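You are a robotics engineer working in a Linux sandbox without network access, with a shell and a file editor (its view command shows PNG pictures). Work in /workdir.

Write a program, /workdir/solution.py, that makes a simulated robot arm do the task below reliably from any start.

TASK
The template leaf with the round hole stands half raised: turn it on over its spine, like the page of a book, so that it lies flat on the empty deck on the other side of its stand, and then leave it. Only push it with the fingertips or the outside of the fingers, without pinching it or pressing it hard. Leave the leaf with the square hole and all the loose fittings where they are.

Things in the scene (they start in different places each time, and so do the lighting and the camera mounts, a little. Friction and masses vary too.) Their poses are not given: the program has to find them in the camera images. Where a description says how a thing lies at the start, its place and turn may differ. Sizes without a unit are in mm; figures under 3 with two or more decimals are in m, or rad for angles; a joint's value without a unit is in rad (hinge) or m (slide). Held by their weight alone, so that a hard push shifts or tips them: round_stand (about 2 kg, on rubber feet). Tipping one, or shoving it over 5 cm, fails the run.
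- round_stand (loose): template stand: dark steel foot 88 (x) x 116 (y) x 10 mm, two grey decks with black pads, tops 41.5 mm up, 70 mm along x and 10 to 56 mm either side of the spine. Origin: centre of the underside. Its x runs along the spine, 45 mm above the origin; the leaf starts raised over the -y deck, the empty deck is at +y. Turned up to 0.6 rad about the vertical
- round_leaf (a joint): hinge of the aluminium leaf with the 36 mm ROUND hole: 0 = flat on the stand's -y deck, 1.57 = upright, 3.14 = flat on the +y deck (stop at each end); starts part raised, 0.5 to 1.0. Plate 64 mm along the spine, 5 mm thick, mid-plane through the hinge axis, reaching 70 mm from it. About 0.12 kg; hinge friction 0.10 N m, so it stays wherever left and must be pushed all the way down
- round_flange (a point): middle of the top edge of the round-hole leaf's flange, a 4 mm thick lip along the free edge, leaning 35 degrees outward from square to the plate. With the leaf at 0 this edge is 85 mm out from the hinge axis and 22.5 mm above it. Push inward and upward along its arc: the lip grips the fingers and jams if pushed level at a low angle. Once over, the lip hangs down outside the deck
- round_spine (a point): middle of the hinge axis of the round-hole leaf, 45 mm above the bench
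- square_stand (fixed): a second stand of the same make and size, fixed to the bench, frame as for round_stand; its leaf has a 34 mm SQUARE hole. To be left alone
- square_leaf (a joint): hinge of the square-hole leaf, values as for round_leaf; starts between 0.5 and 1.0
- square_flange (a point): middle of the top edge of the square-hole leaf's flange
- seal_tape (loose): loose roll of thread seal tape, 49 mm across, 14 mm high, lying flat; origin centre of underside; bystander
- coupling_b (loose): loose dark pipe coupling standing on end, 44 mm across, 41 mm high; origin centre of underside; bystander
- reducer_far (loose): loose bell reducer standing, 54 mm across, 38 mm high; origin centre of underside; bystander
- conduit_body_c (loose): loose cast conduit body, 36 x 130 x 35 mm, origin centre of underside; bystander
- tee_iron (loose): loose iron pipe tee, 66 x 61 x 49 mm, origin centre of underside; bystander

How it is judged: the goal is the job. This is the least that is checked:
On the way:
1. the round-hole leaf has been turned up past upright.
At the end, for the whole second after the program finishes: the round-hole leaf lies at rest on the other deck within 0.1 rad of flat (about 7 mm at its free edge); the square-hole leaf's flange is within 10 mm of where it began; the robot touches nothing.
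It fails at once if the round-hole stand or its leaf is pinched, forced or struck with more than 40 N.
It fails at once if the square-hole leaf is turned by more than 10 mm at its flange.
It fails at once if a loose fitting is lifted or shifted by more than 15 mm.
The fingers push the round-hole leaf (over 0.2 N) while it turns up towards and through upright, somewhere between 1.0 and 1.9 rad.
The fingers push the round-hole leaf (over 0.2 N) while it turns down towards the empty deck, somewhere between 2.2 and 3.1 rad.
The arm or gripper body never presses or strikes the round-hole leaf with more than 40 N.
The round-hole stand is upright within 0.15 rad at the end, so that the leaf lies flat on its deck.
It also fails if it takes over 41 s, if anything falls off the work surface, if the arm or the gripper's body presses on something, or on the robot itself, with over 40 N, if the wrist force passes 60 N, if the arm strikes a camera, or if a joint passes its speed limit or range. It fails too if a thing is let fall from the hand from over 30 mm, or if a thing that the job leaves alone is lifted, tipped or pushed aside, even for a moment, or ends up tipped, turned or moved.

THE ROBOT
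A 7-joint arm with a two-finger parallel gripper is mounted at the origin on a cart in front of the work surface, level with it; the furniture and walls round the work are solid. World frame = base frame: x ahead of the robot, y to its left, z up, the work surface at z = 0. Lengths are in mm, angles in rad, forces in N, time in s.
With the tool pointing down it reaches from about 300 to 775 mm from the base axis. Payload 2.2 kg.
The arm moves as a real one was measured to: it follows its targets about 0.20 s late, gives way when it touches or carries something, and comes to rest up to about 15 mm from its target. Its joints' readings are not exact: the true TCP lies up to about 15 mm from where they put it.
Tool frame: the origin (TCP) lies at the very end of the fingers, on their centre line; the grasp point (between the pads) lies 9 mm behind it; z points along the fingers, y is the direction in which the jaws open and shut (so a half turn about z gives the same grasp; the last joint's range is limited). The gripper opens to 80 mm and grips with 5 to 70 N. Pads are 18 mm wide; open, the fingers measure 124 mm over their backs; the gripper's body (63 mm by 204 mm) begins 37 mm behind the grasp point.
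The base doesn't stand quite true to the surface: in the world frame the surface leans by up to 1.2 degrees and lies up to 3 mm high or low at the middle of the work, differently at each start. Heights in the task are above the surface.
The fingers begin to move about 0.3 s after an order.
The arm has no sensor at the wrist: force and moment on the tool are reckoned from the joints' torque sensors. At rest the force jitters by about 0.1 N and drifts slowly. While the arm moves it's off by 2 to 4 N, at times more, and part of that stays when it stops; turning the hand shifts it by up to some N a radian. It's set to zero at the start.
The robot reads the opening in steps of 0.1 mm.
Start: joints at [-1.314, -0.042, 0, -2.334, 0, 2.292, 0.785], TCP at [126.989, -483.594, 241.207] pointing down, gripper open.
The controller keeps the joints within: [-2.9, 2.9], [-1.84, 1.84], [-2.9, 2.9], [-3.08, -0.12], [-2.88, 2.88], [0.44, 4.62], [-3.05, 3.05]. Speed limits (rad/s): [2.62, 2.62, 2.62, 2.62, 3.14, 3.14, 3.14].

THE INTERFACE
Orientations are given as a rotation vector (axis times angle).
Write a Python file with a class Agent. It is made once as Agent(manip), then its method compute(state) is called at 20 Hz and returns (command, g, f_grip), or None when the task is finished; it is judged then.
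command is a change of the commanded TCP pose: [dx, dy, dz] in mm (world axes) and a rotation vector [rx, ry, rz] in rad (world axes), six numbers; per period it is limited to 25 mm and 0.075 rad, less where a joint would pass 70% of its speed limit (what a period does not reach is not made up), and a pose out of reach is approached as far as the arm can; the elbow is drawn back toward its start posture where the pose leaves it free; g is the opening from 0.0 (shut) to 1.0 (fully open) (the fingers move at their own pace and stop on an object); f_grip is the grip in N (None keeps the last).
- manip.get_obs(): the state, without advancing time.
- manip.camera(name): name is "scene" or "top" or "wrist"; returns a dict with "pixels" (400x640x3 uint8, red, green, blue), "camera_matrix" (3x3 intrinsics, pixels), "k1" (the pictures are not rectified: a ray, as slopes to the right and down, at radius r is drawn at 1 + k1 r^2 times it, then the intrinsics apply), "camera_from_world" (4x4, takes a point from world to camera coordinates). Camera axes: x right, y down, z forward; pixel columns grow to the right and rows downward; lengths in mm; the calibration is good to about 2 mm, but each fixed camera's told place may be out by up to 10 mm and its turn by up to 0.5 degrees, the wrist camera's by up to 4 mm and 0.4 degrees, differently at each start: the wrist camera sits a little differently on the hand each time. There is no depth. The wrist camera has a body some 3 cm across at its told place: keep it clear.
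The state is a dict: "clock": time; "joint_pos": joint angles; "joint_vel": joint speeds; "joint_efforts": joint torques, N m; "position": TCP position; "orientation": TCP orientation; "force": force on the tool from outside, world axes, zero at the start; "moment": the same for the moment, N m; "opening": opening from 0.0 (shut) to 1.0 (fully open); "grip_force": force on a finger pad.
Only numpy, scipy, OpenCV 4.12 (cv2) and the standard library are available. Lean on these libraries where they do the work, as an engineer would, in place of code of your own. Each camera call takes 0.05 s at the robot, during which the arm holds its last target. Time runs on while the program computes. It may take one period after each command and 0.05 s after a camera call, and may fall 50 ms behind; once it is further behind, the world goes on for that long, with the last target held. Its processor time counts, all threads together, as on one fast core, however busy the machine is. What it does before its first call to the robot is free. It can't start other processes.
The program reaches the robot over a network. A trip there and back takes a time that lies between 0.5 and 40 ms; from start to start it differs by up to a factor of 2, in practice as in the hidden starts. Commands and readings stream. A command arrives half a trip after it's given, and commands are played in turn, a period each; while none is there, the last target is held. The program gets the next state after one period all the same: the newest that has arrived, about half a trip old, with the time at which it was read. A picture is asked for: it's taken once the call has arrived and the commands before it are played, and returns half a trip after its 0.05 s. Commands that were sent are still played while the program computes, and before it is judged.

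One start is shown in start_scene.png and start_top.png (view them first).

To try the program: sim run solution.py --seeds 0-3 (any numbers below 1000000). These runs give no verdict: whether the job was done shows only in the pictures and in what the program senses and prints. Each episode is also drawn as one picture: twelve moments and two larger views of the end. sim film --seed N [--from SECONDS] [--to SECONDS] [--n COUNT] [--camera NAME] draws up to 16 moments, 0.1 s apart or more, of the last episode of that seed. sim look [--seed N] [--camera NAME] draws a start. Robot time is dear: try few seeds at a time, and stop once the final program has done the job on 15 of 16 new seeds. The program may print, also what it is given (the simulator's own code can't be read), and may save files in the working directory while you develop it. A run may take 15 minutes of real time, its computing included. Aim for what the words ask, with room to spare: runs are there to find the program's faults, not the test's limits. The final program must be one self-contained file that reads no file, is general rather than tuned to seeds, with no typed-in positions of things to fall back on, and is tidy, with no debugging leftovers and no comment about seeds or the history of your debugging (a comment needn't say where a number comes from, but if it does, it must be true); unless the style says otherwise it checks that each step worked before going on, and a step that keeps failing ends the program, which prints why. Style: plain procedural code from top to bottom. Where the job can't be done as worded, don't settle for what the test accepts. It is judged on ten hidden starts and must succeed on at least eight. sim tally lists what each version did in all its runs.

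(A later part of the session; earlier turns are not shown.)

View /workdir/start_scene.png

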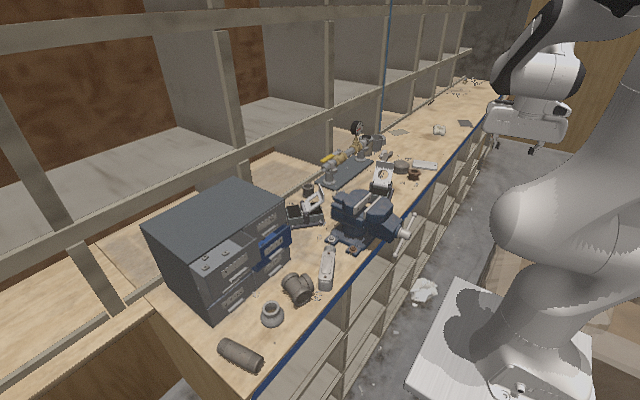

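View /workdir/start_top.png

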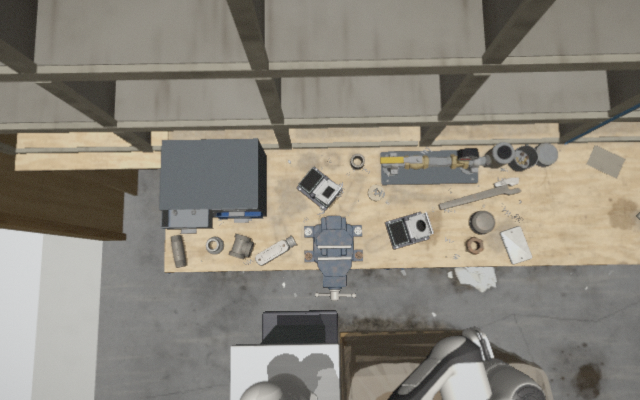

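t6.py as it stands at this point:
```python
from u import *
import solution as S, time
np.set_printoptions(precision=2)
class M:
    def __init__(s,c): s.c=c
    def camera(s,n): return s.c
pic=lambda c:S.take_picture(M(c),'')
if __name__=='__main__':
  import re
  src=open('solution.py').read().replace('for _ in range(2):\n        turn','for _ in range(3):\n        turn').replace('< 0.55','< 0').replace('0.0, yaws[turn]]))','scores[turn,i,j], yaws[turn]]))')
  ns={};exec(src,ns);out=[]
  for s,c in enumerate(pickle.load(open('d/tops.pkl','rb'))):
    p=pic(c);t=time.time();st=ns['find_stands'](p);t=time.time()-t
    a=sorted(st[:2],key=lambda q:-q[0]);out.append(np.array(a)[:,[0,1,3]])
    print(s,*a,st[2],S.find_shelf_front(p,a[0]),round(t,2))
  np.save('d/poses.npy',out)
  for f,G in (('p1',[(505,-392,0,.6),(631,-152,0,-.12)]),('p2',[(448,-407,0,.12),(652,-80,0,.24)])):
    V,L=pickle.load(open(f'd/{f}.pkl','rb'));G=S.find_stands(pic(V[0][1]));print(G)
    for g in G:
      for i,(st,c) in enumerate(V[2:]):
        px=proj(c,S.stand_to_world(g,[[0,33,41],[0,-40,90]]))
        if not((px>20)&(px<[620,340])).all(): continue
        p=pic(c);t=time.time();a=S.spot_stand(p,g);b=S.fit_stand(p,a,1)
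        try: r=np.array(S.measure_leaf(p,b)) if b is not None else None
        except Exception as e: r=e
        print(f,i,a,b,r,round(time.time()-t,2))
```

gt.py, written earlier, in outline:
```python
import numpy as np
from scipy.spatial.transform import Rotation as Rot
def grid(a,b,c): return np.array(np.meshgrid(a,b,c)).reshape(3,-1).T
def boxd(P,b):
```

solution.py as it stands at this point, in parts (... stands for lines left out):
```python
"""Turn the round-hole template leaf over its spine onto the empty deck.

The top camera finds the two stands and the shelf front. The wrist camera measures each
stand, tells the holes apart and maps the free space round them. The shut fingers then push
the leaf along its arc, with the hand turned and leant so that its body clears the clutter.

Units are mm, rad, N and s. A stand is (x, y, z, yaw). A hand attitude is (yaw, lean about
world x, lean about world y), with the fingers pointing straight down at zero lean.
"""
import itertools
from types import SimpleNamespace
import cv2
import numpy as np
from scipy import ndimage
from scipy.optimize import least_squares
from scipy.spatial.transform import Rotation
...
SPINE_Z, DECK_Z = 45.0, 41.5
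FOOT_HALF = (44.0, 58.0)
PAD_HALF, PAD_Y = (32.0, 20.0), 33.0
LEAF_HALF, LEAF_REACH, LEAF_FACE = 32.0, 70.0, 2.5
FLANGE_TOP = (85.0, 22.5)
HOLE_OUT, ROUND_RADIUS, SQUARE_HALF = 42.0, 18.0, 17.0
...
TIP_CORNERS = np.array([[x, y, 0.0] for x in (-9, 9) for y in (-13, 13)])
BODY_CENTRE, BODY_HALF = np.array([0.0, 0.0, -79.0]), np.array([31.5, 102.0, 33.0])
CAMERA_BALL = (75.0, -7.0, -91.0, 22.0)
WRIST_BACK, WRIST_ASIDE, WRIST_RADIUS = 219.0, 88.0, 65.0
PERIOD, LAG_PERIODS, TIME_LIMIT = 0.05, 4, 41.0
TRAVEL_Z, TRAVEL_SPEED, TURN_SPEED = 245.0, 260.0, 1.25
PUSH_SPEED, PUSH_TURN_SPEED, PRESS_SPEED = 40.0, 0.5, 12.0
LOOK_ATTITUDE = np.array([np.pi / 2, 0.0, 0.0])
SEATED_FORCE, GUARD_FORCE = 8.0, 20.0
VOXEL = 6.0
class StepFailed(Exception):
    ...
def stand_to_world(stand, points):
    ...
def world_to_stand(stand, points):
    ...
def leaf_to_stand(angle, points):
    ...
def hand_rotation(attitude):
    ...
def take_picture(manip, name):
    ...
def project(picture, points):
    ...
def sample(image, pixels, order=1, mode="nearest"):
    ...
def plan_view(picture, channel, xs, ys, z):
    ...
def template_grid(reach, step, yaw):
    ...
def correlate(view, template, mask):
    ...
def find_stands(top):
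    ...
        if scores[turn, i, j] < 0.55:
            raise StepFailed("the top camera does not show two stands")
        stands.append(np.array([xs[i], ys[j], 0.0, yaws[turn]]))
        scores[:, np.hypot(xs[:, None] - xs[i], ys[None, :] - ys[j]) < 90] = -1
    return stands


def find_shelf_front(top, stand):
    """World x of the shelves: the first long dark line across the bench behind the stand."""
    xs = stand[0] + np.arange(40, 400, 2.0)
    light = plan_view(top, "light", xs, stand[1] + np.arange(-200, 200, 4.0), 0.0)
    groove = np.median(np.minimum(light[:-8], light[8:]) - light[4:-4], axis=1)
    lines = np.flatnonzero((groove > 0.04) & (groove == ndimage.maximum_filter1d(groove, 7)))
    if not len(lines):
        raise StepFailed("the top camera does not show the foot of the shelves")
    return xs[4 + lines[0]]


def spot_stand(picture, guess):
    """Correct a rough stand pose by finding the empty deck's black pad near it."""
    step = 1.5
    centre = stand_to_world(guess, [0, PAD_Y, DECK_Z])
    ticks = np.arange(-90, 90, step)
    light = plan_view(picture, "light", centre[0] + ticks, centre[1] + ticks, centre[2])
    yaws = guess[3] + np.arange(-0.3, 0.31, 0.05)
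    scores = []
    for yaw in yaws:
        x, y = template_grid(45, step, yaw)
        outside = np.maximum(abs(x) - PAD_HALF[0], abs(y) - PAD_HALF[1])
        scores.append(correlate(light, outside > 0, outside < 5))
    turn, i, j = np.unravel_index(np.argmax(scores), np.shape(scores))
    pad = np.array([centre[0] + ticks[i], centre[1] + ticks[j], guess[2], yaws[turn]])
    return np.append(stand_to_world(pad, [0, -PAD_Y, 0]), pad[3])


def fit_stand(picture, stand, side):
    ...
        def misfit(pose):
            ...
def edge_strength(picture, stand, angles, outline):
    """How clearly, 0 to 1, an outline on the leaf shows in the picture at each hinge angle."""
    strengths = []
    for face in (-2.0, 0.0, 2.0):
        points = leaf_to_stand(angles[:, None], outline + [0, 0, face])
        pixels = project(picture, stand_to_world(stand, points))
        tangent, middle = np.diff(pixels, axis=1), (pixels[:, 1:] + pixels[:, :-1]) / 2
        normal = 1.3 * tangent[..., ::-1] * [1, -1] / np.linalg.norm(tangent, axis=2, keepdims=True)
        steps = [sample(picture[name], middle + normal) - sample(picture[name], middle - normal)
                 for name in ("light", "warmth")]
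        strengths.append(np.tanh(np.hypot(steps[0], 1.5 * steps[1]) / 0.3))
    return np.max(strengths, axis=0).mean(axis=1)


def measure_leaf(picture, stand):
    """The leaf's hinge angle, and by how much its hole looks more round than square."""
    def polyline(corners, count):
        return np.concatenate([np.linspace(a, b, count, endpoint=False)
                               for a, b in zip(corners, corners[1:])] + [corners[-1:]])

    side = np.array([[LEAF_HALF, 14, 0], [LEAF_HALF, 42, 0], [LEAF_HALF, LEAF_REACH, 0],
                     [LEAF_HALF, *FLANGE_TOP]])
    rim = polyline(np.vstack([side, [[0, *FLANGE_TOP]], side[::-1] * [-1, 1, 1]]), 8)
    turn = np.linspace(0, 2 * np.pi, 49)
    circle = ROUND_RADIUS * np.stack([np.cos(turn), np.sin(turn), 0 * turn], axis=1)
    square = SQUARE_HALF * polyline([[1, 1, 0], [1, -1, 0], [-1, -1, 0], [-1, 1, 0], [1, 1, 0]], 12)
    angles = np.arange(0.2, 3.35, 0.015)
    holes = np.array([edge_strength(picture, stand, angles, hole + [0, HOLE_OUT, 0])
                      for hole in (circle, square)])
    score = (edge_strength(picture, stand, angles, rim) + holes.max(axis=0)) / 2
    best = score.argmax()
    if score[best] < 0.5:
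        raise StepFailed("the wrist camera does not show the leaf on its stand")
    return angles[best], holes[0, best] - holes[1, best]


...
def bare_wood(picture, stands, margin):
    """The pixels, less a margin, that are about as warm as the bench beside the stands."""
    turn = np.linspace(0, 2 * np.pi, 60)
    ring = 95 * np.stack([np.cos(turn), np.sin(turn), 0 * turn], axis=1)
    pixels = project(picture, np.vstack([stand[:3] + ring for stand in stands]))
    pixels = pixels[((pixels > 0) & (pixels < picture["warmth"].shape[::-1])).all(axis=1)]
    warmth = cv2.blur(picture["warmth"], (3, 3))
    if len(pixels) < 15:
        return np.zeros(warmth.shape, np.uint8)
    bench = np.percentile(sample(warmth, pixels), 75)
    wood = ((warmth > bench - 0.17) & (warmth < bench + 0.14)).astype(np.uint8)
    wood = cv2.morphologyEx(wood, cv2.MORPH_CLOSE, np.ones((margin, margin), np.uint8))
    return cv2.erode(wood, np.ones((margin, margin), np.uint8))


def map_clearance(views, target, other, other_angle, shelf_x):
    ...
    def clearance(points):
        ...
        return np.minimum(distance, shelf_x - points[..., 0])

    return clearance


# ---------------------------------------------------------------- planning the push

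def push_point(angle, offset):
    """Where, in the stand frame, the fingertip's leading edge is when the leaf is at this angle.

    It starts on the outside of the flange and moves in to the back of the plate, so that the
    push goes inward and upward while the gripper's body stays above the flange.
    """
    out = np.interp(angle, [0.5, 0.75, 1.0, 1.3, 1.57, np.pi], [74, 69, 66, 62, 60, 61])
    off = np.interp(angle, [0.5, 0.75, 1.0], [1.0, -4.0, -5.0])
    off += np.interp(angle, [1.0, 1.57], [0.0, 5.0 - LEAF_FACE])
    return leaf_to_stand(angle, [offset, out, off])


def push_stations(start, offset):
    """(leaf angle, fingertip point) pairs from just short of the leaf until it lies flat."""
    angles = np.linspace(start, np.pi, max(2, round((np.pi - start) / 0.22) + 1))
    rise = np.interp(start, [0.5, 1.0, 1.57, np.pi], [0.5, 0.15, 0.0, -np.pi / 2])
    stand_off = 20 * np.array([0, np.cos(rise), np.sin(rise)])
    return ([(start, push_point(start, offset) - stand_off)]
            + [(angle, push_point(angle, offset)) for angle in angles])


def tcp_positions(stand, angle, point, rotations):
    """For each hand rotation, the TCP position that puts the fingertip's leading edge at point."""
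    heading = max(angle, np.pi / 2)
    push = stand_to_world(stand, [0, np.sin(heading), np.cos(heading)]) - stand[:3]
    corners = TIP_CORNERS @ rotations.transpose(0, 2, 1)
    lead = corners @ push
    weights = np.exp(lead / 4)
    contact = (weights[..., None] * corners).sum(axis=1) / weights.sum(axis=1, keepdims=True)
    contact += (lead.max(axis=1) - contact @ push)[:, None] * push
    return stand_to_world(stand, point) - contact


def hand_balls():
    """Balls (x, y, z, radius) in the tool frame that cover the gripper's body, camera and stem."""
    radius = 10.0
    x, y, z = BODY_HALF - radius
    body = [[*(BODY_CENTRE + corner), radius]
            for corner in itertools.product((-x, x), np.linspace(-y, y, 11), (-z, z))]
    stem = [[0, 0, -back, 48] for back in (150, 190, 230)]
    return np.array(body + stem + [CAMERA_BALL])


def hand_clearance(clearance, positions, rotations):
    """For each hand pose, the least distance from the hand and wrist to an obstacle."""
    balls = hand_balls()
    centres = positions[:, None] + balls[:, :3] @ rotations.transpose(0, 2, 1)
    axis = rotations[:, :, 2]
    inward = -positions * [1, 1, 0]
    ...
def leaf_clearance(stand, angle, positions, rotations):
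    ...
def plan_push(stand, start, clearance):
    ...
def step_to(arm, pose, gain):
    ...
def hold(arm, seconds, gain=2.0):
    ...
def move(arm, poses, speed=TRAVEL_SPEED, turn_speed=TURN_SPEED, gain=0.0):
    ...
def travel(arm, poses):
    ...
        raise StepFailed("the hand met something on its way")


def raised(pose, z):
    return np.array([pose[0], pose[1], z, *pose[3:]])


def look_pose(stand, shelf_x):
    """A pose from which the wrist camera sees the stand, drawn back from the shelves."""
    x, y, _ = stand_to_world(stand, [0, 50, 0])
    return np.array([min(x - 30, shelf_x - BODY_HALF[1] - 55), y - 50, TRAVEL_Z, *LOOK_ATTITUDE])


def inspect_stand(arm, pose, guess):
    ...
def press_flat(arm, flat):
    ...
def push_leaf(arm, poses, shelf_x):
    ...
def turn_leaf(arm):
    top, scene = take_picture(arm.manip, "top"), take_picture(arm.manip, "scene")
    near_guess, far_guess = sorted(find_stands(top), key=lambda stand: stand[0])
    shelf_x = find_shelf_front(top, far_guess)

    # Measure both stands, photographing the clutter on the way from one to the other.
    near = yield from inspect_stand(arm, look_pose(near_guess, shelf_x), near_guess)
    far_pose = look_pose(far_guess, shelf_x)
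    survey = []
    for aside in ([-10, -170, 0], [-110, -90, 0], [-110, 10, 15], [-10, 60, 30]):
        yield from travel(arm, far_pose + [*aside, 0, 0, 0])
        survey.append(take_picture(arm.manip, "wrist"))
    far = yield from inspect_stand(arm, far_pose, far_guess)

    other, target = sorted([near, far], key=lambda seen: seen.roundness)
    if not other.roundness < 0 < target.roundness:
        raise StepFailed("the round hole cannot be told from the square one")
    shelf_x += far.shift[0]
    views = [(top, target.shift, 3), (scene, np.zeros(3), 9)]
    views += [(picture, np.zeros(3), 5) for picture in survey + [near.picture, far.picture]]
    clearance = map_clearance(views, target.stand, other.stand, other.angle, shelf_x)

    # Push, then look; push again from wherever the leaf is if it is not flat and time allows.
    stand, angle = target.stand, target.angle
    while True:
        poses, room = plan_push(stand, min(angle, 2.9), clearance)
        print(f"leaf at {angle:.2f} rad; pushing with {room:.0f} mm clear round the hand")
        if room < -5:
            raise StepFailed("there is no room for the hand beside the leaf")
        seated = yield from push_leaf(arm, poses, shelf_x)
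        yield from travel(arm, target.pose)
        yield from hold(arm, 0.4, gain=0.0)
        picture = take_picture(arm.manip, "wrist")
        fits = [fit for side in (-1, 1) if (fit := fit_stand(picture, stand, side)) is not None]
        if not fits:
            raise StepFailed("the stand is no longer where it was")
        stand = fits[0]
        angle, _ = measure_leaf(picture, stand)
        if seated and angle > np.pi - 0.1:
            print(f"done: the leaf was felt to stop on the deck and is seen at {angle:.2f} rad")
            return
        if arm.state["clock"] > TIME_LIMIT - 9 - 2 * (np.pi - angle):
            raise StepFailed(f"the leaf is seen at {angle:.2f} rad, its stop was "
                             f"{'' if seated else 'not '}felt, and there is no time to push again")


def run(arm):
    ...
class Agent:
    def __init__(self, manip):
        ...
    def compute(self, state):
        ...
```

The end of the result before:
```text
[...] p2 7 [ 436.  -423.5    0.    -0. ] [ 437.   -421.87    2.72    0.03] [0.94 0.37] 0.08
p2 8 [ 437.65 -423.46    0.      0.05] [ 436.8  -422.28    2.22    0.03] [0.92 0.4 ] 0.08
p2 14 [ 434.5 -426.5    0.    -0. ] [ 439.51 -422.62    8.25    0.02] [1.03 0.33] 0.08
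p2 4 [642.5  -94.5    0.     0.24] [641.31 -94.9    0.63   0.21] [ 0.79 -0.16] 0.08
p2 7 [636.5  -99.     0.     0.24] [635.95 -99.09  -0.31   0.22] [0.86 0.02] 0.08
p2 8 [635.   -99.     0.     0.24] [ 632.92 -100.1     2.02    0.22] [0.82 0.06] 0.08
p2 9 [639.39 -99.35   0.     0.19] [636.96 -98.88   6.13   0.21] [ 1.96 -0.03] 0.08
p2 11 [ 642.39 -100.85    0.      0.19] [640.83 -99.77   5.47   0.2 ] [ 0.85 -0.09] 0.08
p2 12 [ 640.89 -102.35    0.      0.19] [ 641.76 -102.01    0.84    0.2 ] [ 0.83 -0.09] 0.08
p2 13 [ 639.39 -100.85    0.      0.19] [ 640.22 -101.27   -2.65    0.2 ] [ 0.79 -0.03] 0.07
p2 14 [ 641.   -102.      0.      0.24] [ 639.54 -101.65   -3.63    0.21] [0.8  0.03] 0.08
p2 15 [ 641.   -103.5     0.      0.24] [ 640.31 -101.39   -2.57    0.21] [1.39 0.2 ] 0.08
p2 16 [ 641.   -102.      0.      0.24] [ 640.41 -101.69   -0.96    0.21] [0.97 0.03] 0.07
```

```bash
cd /workdir; python3 - <<'E'
s=open('solution.py').read()
a=s.index('def find_shelf_front');b=s.index('def spot_stand')
s=s[:a]+'''def find_shelf_front(picture, stand):
    """World x of the shelves: the first long dark line across the bench behind the stand."""
    xs = stand[0] + np.arange(50, 210, 1.0)
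    ys = np.arange(-110, 70, 3.0)
    light = plan_view(picture, "light", xs, stand[1] + ys, stand[2])
    darkening = ndimage.maximum_filter1d(light[:-4] - light[4:], 5, axis=0)
    lines = np.flatnonzero(np.percentile(darkening, 35, axis=1) > 0.08)
    if not len(lines):
        raise StepFailed("the wrist camera does not show the foot of the shelves")
    return xs[lines[0] + 5]


'''+s[b:]
a=s.index('        normal = 1.3 *');b=s.index('    return np.max(strengths')
s=s[:a]+'''        tangent *= 1.2 / np.linalg.norm(tangent, axis=2, keepdims=True)
        across, along = (
            np.hypot(*[sample(picture[name], middle + way) - sample(picture[name], middle - way)
                       for name in ("light", "warmth")])
            for way in (tangent[..., ::-1] * [1, -1], tangent))
        strengths.append(np.tanh(np.maximum(across - 2.5 * along, 0) / 0.25))
'''+s[b:]
s=s.replace('def look_pose(stand, shelf_x):','def look_pose(stand):').replace('drawn back from the shelves."""','with no part of the hand beyond it."""')
s=s.replace('[min(x - 30, shelf_x - BODY_HALF[1] - 55), y - 50','[min(x, stand[0]) - 60, y - 50').replace(', shelf_x), near_guess',')'+', near_guess').replace('look_pose(far_guess, shelf_x)','look_pose(far_guess)')
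s=s.replace('    shelf_x = find_shelf_front(top, far_guess)\n','').replace('    shelf_x += far.shift[0]\n','    shelf_x = find_shelf_front(far.picture, far.stand)\n').replace('score[best] < 0.5:','score[best] < 0.4:')
s=s.replace('''The top camera finds the two stands and the shelf front. The wrist camera measures each
stand, tells the holes apart and maps the free space round them. The shut fingers then push
the leaf along its arc, with the hand turned and leant so that its body clears the clutter.''','''The top camera finds the two stands. The wrist camera measures each stand, tells the holes
apart and maps the free space round them. The shut fingers then push the leaf along its arc,
with the hand turned and leant so that its body clears the clutter.''')
open('solution.py','w').write(s)
E
cat > t7.py <<'E'
from t6 import *
ims=[]
for f in ('p1','p2'):
    V,L=pickle.load(open(f'd/{f}.pkl','rb'));G=S.find_stands(pic(V[0][1]))
    for g in G:
      for i,(st,c) in enumerate(V[2:]):
        px=proj(c,S.stand_to_world(g,[[0,33,41],[0,-40,90]]))
        if not((px>20)&(px<[620,340])).all(): continue
        p=pic(c);a=S.spot_stand(p,g);b=S.fit_stand(p,a,1)
        try: r=np.array(S.measure_leaf(p,b))
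        except Exception as e: r=e
        try: w=S.find_shelf_front(p,b)
        except Exception as e: w=None
        print(f,i,b,r,w)
        if isinstance(r,np.ndarray):
            P=np.vstack([[[-32,13,41.5],[32,13,41.5],[32,53,41.5],[-32,53,41.5],[-32,13,41.5]],S.leaf_to_stand(r[0],[[-32,0,0],[-32,70,0],[-32,85,22.5],[32,85,22.5],[32,70,0],[32,0,0]])])
            q=proj(c,S.stand_to_world(b,P));m=q.mean(0)-100;im=cv2.warpAffine(c['pixels'],np.array([[2,0,-2*m[0]],[0,2,-2*m[1]]]),(400,400));cv2.polylines(im,[((q-m)*2*8).astype('i4')],False,(255,0,0),1,cv2.LINE_AA,3);ims.append(im[...,::-1])
ims=(ims+[0*ims[0]]*16)[:16]
cv2.imwrite('m.png',np.vstack([np.hstack(ims[i:i+4]) for i in range(0,16,4)]))
E
python3 t7.py
```

View /workdir/m.png

```text
p1 0 [ 493.89 -406.58    3.59    0.72] [1.   0.37] 609.8935460772472
p1 1 [ 496.48 -406.09    2.73    0.73] [0.95 0.47] 612.4813292845658
p1 2 [ 497.08 -403.77    0.68    0.73] [0.94 0.52] 614.0829781736509
p1 3 [ 498.56 -406.32   13.54    0.72] [1.03 0.42] 613.5569129525401
p1 4 [ 621.74 -171.27    3.29   -0.22] [ 1.   -0.55] 740.73788320215
p1 5 [ 619.67 -169.29    4.92   -0.23] [ 0.98 -0.46] None
p2 2 [ 433.74 -418.33   -5.41    0.04] [1.   0.61] 612.7353190368817
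p2 7 [ 437.   -421.87    2.72    0.03] [1.01 0.54] 614.9984399110986
p2 8 [ 436.8  -422.28    2.22    0.03] [0.94 0.6 ] 615.8005840544283
p2 14 [ 439.51 -422.62    8.25    0.02] [1.03 0.54] 613.5070518003424
p2 4 [641.31 -94.9    0.63   0.21] [ 0.79 -0.52] 743.3138730099001
p2 7 [635.95 -99.09  -0.31   0.22] [ 0.82 -0.45] 737.9532108220492
p2 8 [ 632.92 -100.1     2.02    0.22] [ 0.82 -0.24] 735.9186691360233
p2 9 [636.96 -98.88   6.13   0.21] the wrist camera does not show the leaf on its stand None
p2 11 [640.83 -99.77   5.47   0.2 ] [ 0.83 -0.39] 742.8276611986981
p2 12 [ 641.76 -102.01    0.84    0.2 ] [ 0.83 -0.42] 742.7572686906735
p2 13 [ 640.22 -101.27   -2.65    0.2 ] [ 0.79 -0.51] 740.2177817113005
p2 14 [ 639.54 -101.65   -3.63    0.21] [ 0.85 -0.35] None
p2 15 [ 640.31 -101.39   -2.57    0.21] [ 0.65 -0.18] 739.3127589130062
p2 16 [ 640.41 -101.69   -0.96    0.21] [ 0.79 -0.11] 740.4107332057149
```

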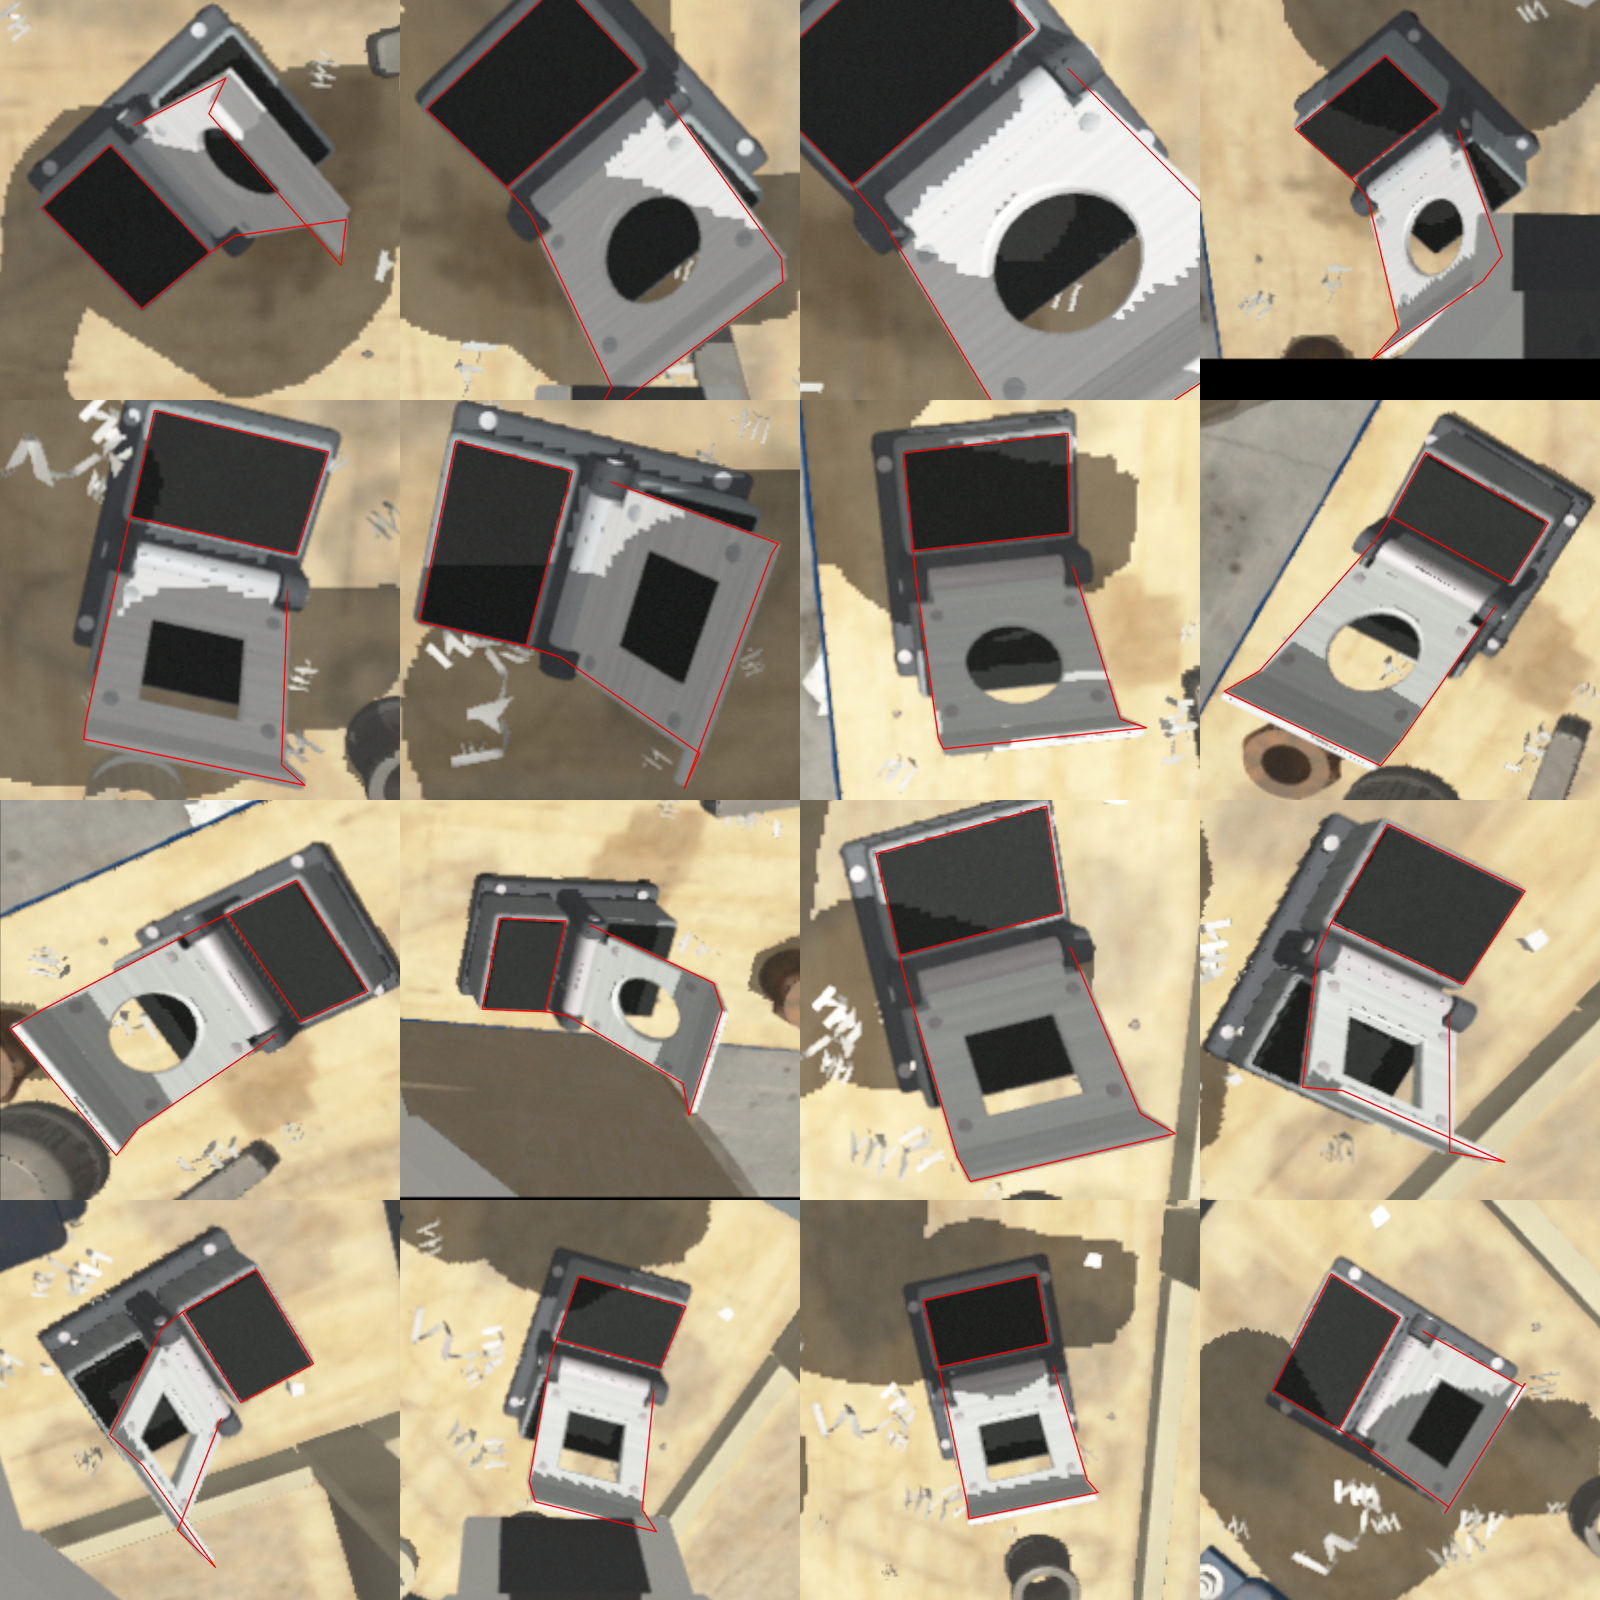

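```bash
cd /workdir; cat > ev.py <<'E'
from t6 import *
import gt
def truth(poses,other,shift):
    o=[]
    for p in poses:
        R=S.hand_rotation(p[3:]).as_matrix()@np.diag([1,-1,-1])
        o.append(gt.clear(p[:3]-shift,R,[other[0]-shift[0],other[1]-shift[1],other[3]]))
    return np.array(o)
def draw(cl,t,poses=None):
    xs=t[0]+np.arange(260,-260,-1.5);ys=t[1]+np.arange(260,-260,-1.5);zs=np.arange(45,320,6.)
    P=np.stack(np.meshgrid(xs,ys,zs,indexing='ij'),-1);H=((cl(P)<0)*zs).max(2)
    im=cv2.applyColorMap((H/320*255).astype('u1'),cv2.COLORMAP_TURBO)
    px=lambda P:np.c_[(ys[0]-P[:,1])/1.5,(xs[0]-P[:,0])/1.5].astype('i4')
    cv2.polylines(im,[px(S.stand_to_world(t,[[-44,-58,0],[44,-58,0],[44,58,0],[-44,58,0]]))],True,(255,255,255))
    if poses is not None:
      for p in poses[[0,len(poses)//2,-1]]:
        cv2.polylines(im,[px(p[:3]+S.hand_rotation(p[3:]).apply([[-31,-102,-46],[-31,102,-46],[31,102,-46],[31,20,-46],[90,0,-91],[31,-20,-46],[31,-102,-46]]))],True,(255,0,255))
    return im
if __name__=='__main__':
    V,L=pickle.load(open('d/p2.pkl','rb'));P=[pic(v[1]) for v in V]
    far=np.array([641.3,-94.9,.6,.21]);near=np.array([433.7,-418.3,-5,.04]);sh=np.array([3,-5,0])
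    views=[(P[0],sh,3),(P[1],0*sh,9)]+[(P[i],0*sh,5) for i in (4,5,6,7,8,9,13)]
    t=time.time();cl=S.map_clearance(views,far,near,1.,741);print(time.time()-t)
    t=time.time();poses,room=S.plan_push(far,.8,cl);print(time.time()-t,room);print(poses);ims=[draw(cl,far,poses)]
    cl2=S.map_clearance(views,near,far,.8,741);poses,room=S.plan_push(near,.8,cl2);print(room,poses);ims.append(draw(cl2,near,poses))
    cv2.imwrite('m.png',cv2.resize(np.hstack(ims),None,fx=2,fy=2))
    sh=np.array([-9,-15,0])
    for s,pp in enumerate(np.load('d/poses.npy')):
        t=np.array([pp[0,0]-7,pp[0,1]-13,0,pp[0,2]]);o=[]
        for th in (.5,1.):
            poses,room=S.plan_push(t,th,cl);o.append('%3.0f true %3.0f %s %s'%(room,truth(poses,near,sh).min(),poses[0,3:],poses[-1,3:]))
        print(s,pp[0],*o)
E
python3 ev.py
```

View /workdir/m.png

```text
0.21931076049804688
0.25037574768066406 9.234318977587975
[[ 645.64 -180.48   82.6     0.55    0.26   -0.07]
 [ 641.29 -162.32   91.74    0.55    0.      0.  ]
 [ 638.87 -150.95   98.83    0.55    0.      0.  ]
 [ 635.96 -137.29  103.52    0.55    0.      0.  ]
 [ 633.04 -123.61  105.64    0.55    0.      0.  ]
 [ 630.25 -110.46  105.75    0.55    0.      0.  ]
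 [ 627.86  -97.75  102.61    0.55    0.12    0.03]
 [ 625.7   -85.59   98.53    0.55    0.12    0.03]
 [ 622.78  -74.24   90.74    0.55    0.21    0.17]
 [ 618.54  -57.55   82.94    0.55    0.44    0.22]
 [ 613.59  -43.37   76.04    0.75    0.44    0.22]
 [ 610.35  -34.43   66.81    0.95    0.44    0.22]
 [ 608.82  -29.94   55.58    1.15    0.44    0.22]]
26.5951992007232 [[ 443.92 -499.09   76.68   -1.27    0.36    0.01]
 [ 443.16 -479.94   82.4    -1.27    0.36    0.01]
 [ 442.69 -468.33   89.48   -1.27    0.36    0.01]
 [ 442.13 -454.37   94.18   -1.27    0.36    0.01]
 [ 441.58 -440.39   96.29   -1.27    0.36    0.01]
 [ 441.22 -426.91   96.46   -1.27    0.36    0.01]
 [ 441.37 -413.93   95.21   -1.27    0.36    0.01]
 [ 441.84 -401.2    91.5    -1.27    0.36    0.01]
 [ 442.58 -388.9    85.58   -1.27    0.36    0.01]
 [ 443.44 -376.88   77.68   -1.27    0.36    0.01]
 [ 444.22 -365.18   67.5    -1.27    0.36    0.01]
 [ 445.7  -354.54   59.49   -1.27    0.48    0.02]
 [ 446.85 -349.72   48.08   -1.27    0.48    0.02]]
0 [ 626.   -154.     -0.24]  10 true  22 [1.84 0.17 0.2 ] [2.64 0.17 0.2 ]  16 true  11 [1.84 0.15 0.09] [2.84 0.15 0.09]
1 [ 630.  -158.     0.6]   5 true -11 [ 0.63  0.14 -0.2 ] [0.43 0.16 0.4 ]  13 true  15 [3.03 0.   0.  ] [ 2.83 -0.04  0.27]
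2 [ 610.   -118.     -0.48]  11 true  20 [2.49 0.11 0.21] [3.09 0.32 0.1 ]  15 true  20 [2.69 0.11 0.21] [3.09 0.32 0.1 ]
3 [646.   -82.     0.24]  11 true   1 [2.95 0.   0.  ] [1.95 0.32 0.2 ]  15 true  12 [-0.65  0.26 -0.06] [-1.45 -0.03  0.12]
4 [ 638.   -102.     -0.36]   8 true   8 [2.32 0.04 0.11] [3.12 0.42 0.1 ]   8 true   8 [2.32 0.15 0.07] [3.12 0.42 0.1 ]
5 [ 594.   -162.     -0.24]   6 true  24 [2.01 0.06 0.23] [2.61 0.06 0.23]  18 true  28 [2.01 0.17 0.2 ] [2.61 0.06 0.23]
6 [ 594.   -206.      0.24]  -8 true  -2 [-1.86  0.    0.  ] [-0.46  0.29  0.32]   5 true   5 [ 0.54 -0.06  0.23] [0.54 0.29 0.32]
7 [602.   -62.     0.24]  17 true  14 [-0.63  0.23  0.06] [-1.63  0.29  0.32]  17 true  15 [-0.63  0.35  0.09] [-1.63  0.29  0.32]
8 [ 642.   -142.     -0.48]  14 true  14 [2.06 0.06 0.11] [ 3.06  0.11 -0.06]  16 true  18 [2.26 0.06 0.11] [ 3.06  0.11 -0.06]
9 [ 638.  -122.     0.6]   7 true  -8 [ 3.09  0.07 -0.1 ] [2.49 0.4  0.27]  17 true  15 [ 3.09  0.07 -0.1 ] [2.49 0.4  0.27]
10 [ 606.   -150.     -0.12]  13 true  20 [1.63 0.01 0.12] [2.63 0.27 0.21]  19 true  24 [2.03 0.15 0.22] [2.63 0.27 0.21]
11 [626.  -86.   -0.6]   4 true   2 [2.14 0.14 0.2 ] [ 3.14  0.43 -0.01]   4 true   2 [3.14 0.14 0.2 ] [ 3.14  0.43 -0.01]
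12 [622.   -98.    -0.48]  10 true   9 [2.32 0.11 0.21] [3.12 0.43 0.05]  10 true   9 [2.52 0.22 0.16] [3.12 0.43 0.05]
13 [598.   -62.    -0.12]  15 true  13 [-0.63  0.27  0.21] [-1.63  0.27  0.21]  15 true  13 [-0.43  0.39  0.2 ] [-1.63  0.27  0.21]
14 [ 642.   -122.      0.36]   9 true  -2 [3.09 0.   0.  ] [2.69 0.45 0.17]  17 true  16 [3.09 0.   0.  ] [2.69 0.45 0.17]
15 [ 642.   -146.     -0.24]  12 true  21 [2.25 0.03 0.12] [2.85 0.03 0.12]  17 true  21 [2.25 0.15 0.09] [2.85 0.03 0.12]
16 [666.   -98.     0.12]   5 true  -2 [ 3.13 -0.01  0.12] [2.53 0.48 0.06]   7 true   2 [2.93 0.   0.  ] [2.53 0.48 0.06]
17 [ 634. -122.    0.]  18 true  16 [1.89 0.24 0.12] [2.49 0.36 0.24]  21 true  16 [2.29 0.24 0.12] [2.49 0.36 0.24]
18 [582.   -70.     0.12]   9 true  11 [-2.04  0.21  0.27] [-1.64  0.09  0.25]  13 true  11 [-2.04 -0.03  0.24] [-1.64  0.09  0.25]
19 [ 642.   -126.     -0.48]  16 true  16 [2.28 0.06 0.11] [ 3.08  0.37 -0.06]  19 true  14 [2.28 0.22 0.16] [ 3.08  0.37 -0.06]
20 [622.   -62.    -0.36]   8 true  10 [0.58 0.08 0.22] [-1.62  0.15  0.07]  10 true  10 [-0.02  0.2   0.18] [-1.62  0.15  0.07]
21 [634.   -54.     0.24]  15 true  12 [-0.61  0.23  0.06] [-1.61  0.29  0.32]  19 true  11 [-0.61  0.12  0.03] [-1.61  0.29  0.32]
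22 [ 626.   -158.      0.36]   6 true  -3 [ 0.63 -0.04  0.11] [0.43 0.25 0.35]  18 true  16 [0.63 0.   0.  ] [0.43 0.25 0.35]
23 [ 610.   -146.      0.12]   8 true  -2 [1.04 0.   0.  ] [0.64 0.09 0.25]  19 true   7 [0.84 0.12 0.01] [0.64 0.09 0.25]
24 [ 606. -154.    0.]  12 true  17 [1.63 0.   0.12] [2.63 0.   0.24]  19 true  19 [1.83 0.12 0.12] [2.63 0.   0.24]
25 [646.   -98.     0.36]   5 true   1 [ 3.13 -0.04  0.11] [2.13 0.29 0.24]  18 true  13 [2.93 0.   0.  ] [2.13 0.29 0.24]
26 [ 618.   -122.      0.24]  13 true  19 [ 2.28 -0.03  0.12] [2.88 0.41 0.35]  15 true   4 [0.68 0.09 0.15] [0.68 0.18 0.29]
27 [ 642.   -110.      0.24]  14 true  -7 [ 0.71  0.15 -0.09] [0.91 0.18 0.29]  18 true  11 [0.51 0.   0.  ] [0.91 0.18 0.29]
28 [654.   -98.     0.12]   9 true  -2 [0.53 0.   0.  ] [0.93 0.34 0.16]   6 true   2 [2.73 0.   0.  ] [2.33 0.34 0.16]
29 [ 646.   -122.      0.48]   8 true -10 [ 3.09  0.06 -0.11] [2.69 0.43 0.22]  14 true   9 [2.69 0.   0.  ] [2.69 0.26 0.27]
30 [650. -58.   0.]   8 true   4 [-0.61  0.24  0.12] [-1.61  0.12  0.  ]   8 true   4 [-0.61  0.    0.  ] [-1.61  0.12  0.  ]
31 [ 586.   -134.      0.12]  10 true  11 [-0.95 -0.01  0.12] [-0.15  0.09  0.25]  10 true  11 [-0.95  0.21  0.27] [-0.15  0.09  0.25]
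32 [ 658.   -114.     -0.24]  10 true   9 [2.11 0.15 0.09] [3.11 0.41 0.15]  12 true  10 [2.71 0.03 0.12] [3.11 0.49 0.  ]
33 [ 634.   -170.     -0.48]   9 true  20 [2.02 0.11 0.21] [2.82 0.06 0.11]  16 true  19 [2.02 0.32 0.1 ] [2.82 0.06 0.11]
34 [ 598.   -130.     -0.24]  16 true  16 [2.06 0.17 0.2 ] [2.46 0.06 0.23]  22 true  16 [2.26 0.29 0.18] [2.46 0.06 0.23]
35 [ 618. -114.    0.]  15 true   6 [1.5  0.36 0.12] [0.9  0.24 0.24]  15 true   9 [1.1  0.36 0.12] [0.9  0.24 0.24]
36 [598.   -82.    -0.12]  18 true  12 [-0.86  0.27  0.21] [-1.46  0.01  0.12]  18 true  13 [-0.66  0.27  0.21] [-1.46  0.01  0.12]
37 [654.   -74.     0.36]   8 true   3 [2.97 0.   0.  ] [1.97 0.45 0.17]   8 true   3 [ 2.97  0.27 -0.03] [1.97 0.45 0.17]
38 [ 586.   -146.      0.12]  15 true  16 [-1.17 -0.03  0.24] [-0.37  0.45  0.3 ]  15 true  16 [-0.97  0.22  0.15] [-0.37  0.45  0.3 ]
39 [606.   -70.    -0.12]  13 true  13 [-0.84  0.39  0.2 ] [-1.64  0.13  0.1 ]  13 true  13 [-0.64  0.39  0.2 ] [-1.64  0.13  0.1 ]
```

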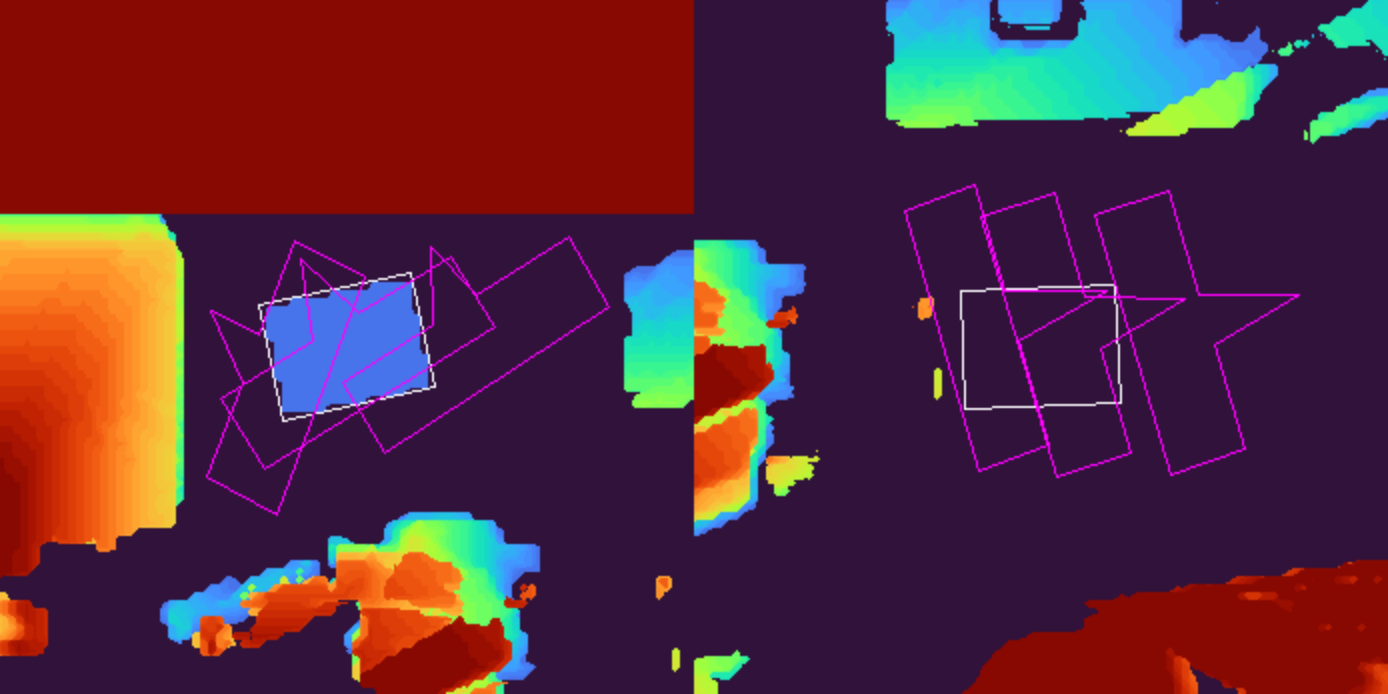

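```bash
cd /workdir; python3 - <<'E'
s=open('solution.py').read()
a=s.index('def push_point');b=s.index('def tcp_positions')
s=s[:a]+'''def push_stations(start, offset):
    """(leaf angle, stand-frame point for the fingertip's leading edge), from start to flat.

    A low leaf is first raised by the outside of its flange, along that spot's own arc, since
    sliding down the flange would jam. The fingertip then steps back and down behind the plate.
    """
    def short_of(point, distance, rise):
        return point - distance * np.array([0, np.cos(rise), np.sin(rise)])

    def on_flange(angle):
        return leaf_to_stand(angle, [offset, 74.5, 4.0])

    def on_plate(angle):
        if angle > np.pi / 2:
            return leaf_to_stand(angle, [offset, 61.0, -LEAF_FACE])
        depth = np.interp(angle, [1.1, np.pi / 2], [7.0, 9.0])
        return leaf_to_stand(angle, [offset, LEAF_REACH, -LEAF_FACE]) - [0, 0, depth]

    def arc(point_at, first, last):
        count = max(2, round((last - first) / 0.2) + 1)
        return [(angle, point_at(angle)) for angle in np.linspace(first, last, count)]

    if start >= 0.9:
        rise = np.interp(start, [0.9, np.pi / 2, np.pi], [0.2, 0.0, -np.pi / 2])
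        return [(start, short_of(on_plate(start), 18, rise))] + arc(on_plate, start, np.pi)
    switch = 1.1
    return ([(start, short_of(on_flange(start), 17, 0.45))] + arc(on_flange, start, switch)
            + [(switch, short_of(point_at(switch), 12, 0.0)) for point_at in (on_flange, on_plate)]
            + arc(on_plate, switch, np.pi))


'''+s[b:]
s=s.replace('''    wood = cv2.morphologyEx(wood, cv2.MORPH_CLOSE, np.ones((margin, margin), np.uint8))
''','')
s=s.replace("(scene, np.zeros(3), 9)","(scene, np.zeros(3), 7)")
open('solution.py','w').write(s)
E
cat > hook.py <<'E'

import pickle, time, os
np.set_printoptions(precision=2,suppress=True,linewidth=160)
_D={'pics':[],'log':[],'calls':[]}
def _wrap(name,keep=True):
    f=globals()[name]
    def g(*a):
        r=f(*a); _D['calls'].append((name,_A.state['clock'],a if name=='map_clearance' else None,r if keep else None)); return r
    globals()[name]=g
for _n in ('fit_stand','measure_leaf','plan_push','find_shelf_front','find_stands'): _wrap(_n)
_wrap('map_clearance',False)
_tp=take_picture
def take_picture(m,n):
    p=_tp(m,n);_D['pics'].append((_A.state,p));return p
_Ag=Agent
class Agent(_Ag):
    def compute(s,st):
        global _A
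        _A=s.arm
        r=_Ag.compute(s,st)
        _D['log'].append((st,s.arm.pose.copy(),s.arm.target.copy()))
        if r is None:
            n=len(os.listdir('runs'));pickle.dump(_D,open(f'runs/{n:03d}.pkl','wb'));print('dump',n)
            for c in _D['calls']:
                if c[0] in('fit_stand','measure_leaf','find_shelf_front'): print(c[0],round(c[1],1),None if c[3] is None else np.array(c[3]))
        return r
E
mkdir -p runs; cat solution.py hook.py > dev.py; sim run dev.py --seeds 0-1
```

```text
seed 0: ran (24.55 s, 0.75 s of it while the program computed)
  peaks (forces smoothed over 0.04 s; joint_speed as a share of its limit): {'wrist_N': 9.19, 'joint_speed': 0.53}
  printed:
    leaf at 0.98 rad; pushing with 15 mm clear round the hand
    done: the leaf was felt to stop on the deck and is seen at 3.05 rad
    dump 1
    fit_stand 3.5 [ 494.67 -405.53   -0.92    0.73]
    measure_leaf 3.5 [0.98 0.55]
    fit_stand 8.2 [ 620.68 -170.96    4.02   -0.22]
    measure_leaf 8.2 [ 1.01 -0.43]
    find_shelf_front 8.2 739.6815200616907
    fit_stand 23.2 [ 493.82 -405.72   -0.33    0.73]
    fit_stand 23.2 None
    measure_leaf 23.2 [3.05 0.65]
seed 1: ran (10.16 s, 0.81 s of it while the program computed)
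  peaks (forces smoothed over 0.04 s; joint_speed as a share of its limit): {'wrist_N': 1.41, 'joint_speed': 0.33}
  printed:
    leaf at 0.79 rad; pushing with -7 mm clear round the hand
    stopped: there is no room for the hand beside the leaf
    dump 0
    fit_stand 3.4 [ 421.32 -416.76    2.99   -0.12]
    measure_leaf 3.4 [ 0.71 -0.52]
    fit_stand 8.2 [ 623.7  -170.56   -0.61    0.57]
    measure_leaf 8.2 [0.79 0.52]
    find_shelf_front 8.2 736.6983936996256
seed 0 drawn, picture: /workdir/pics/film_5_0.png
seed 1 drawn, picture: /workdir/pics/film_5_1.png
2 run
```

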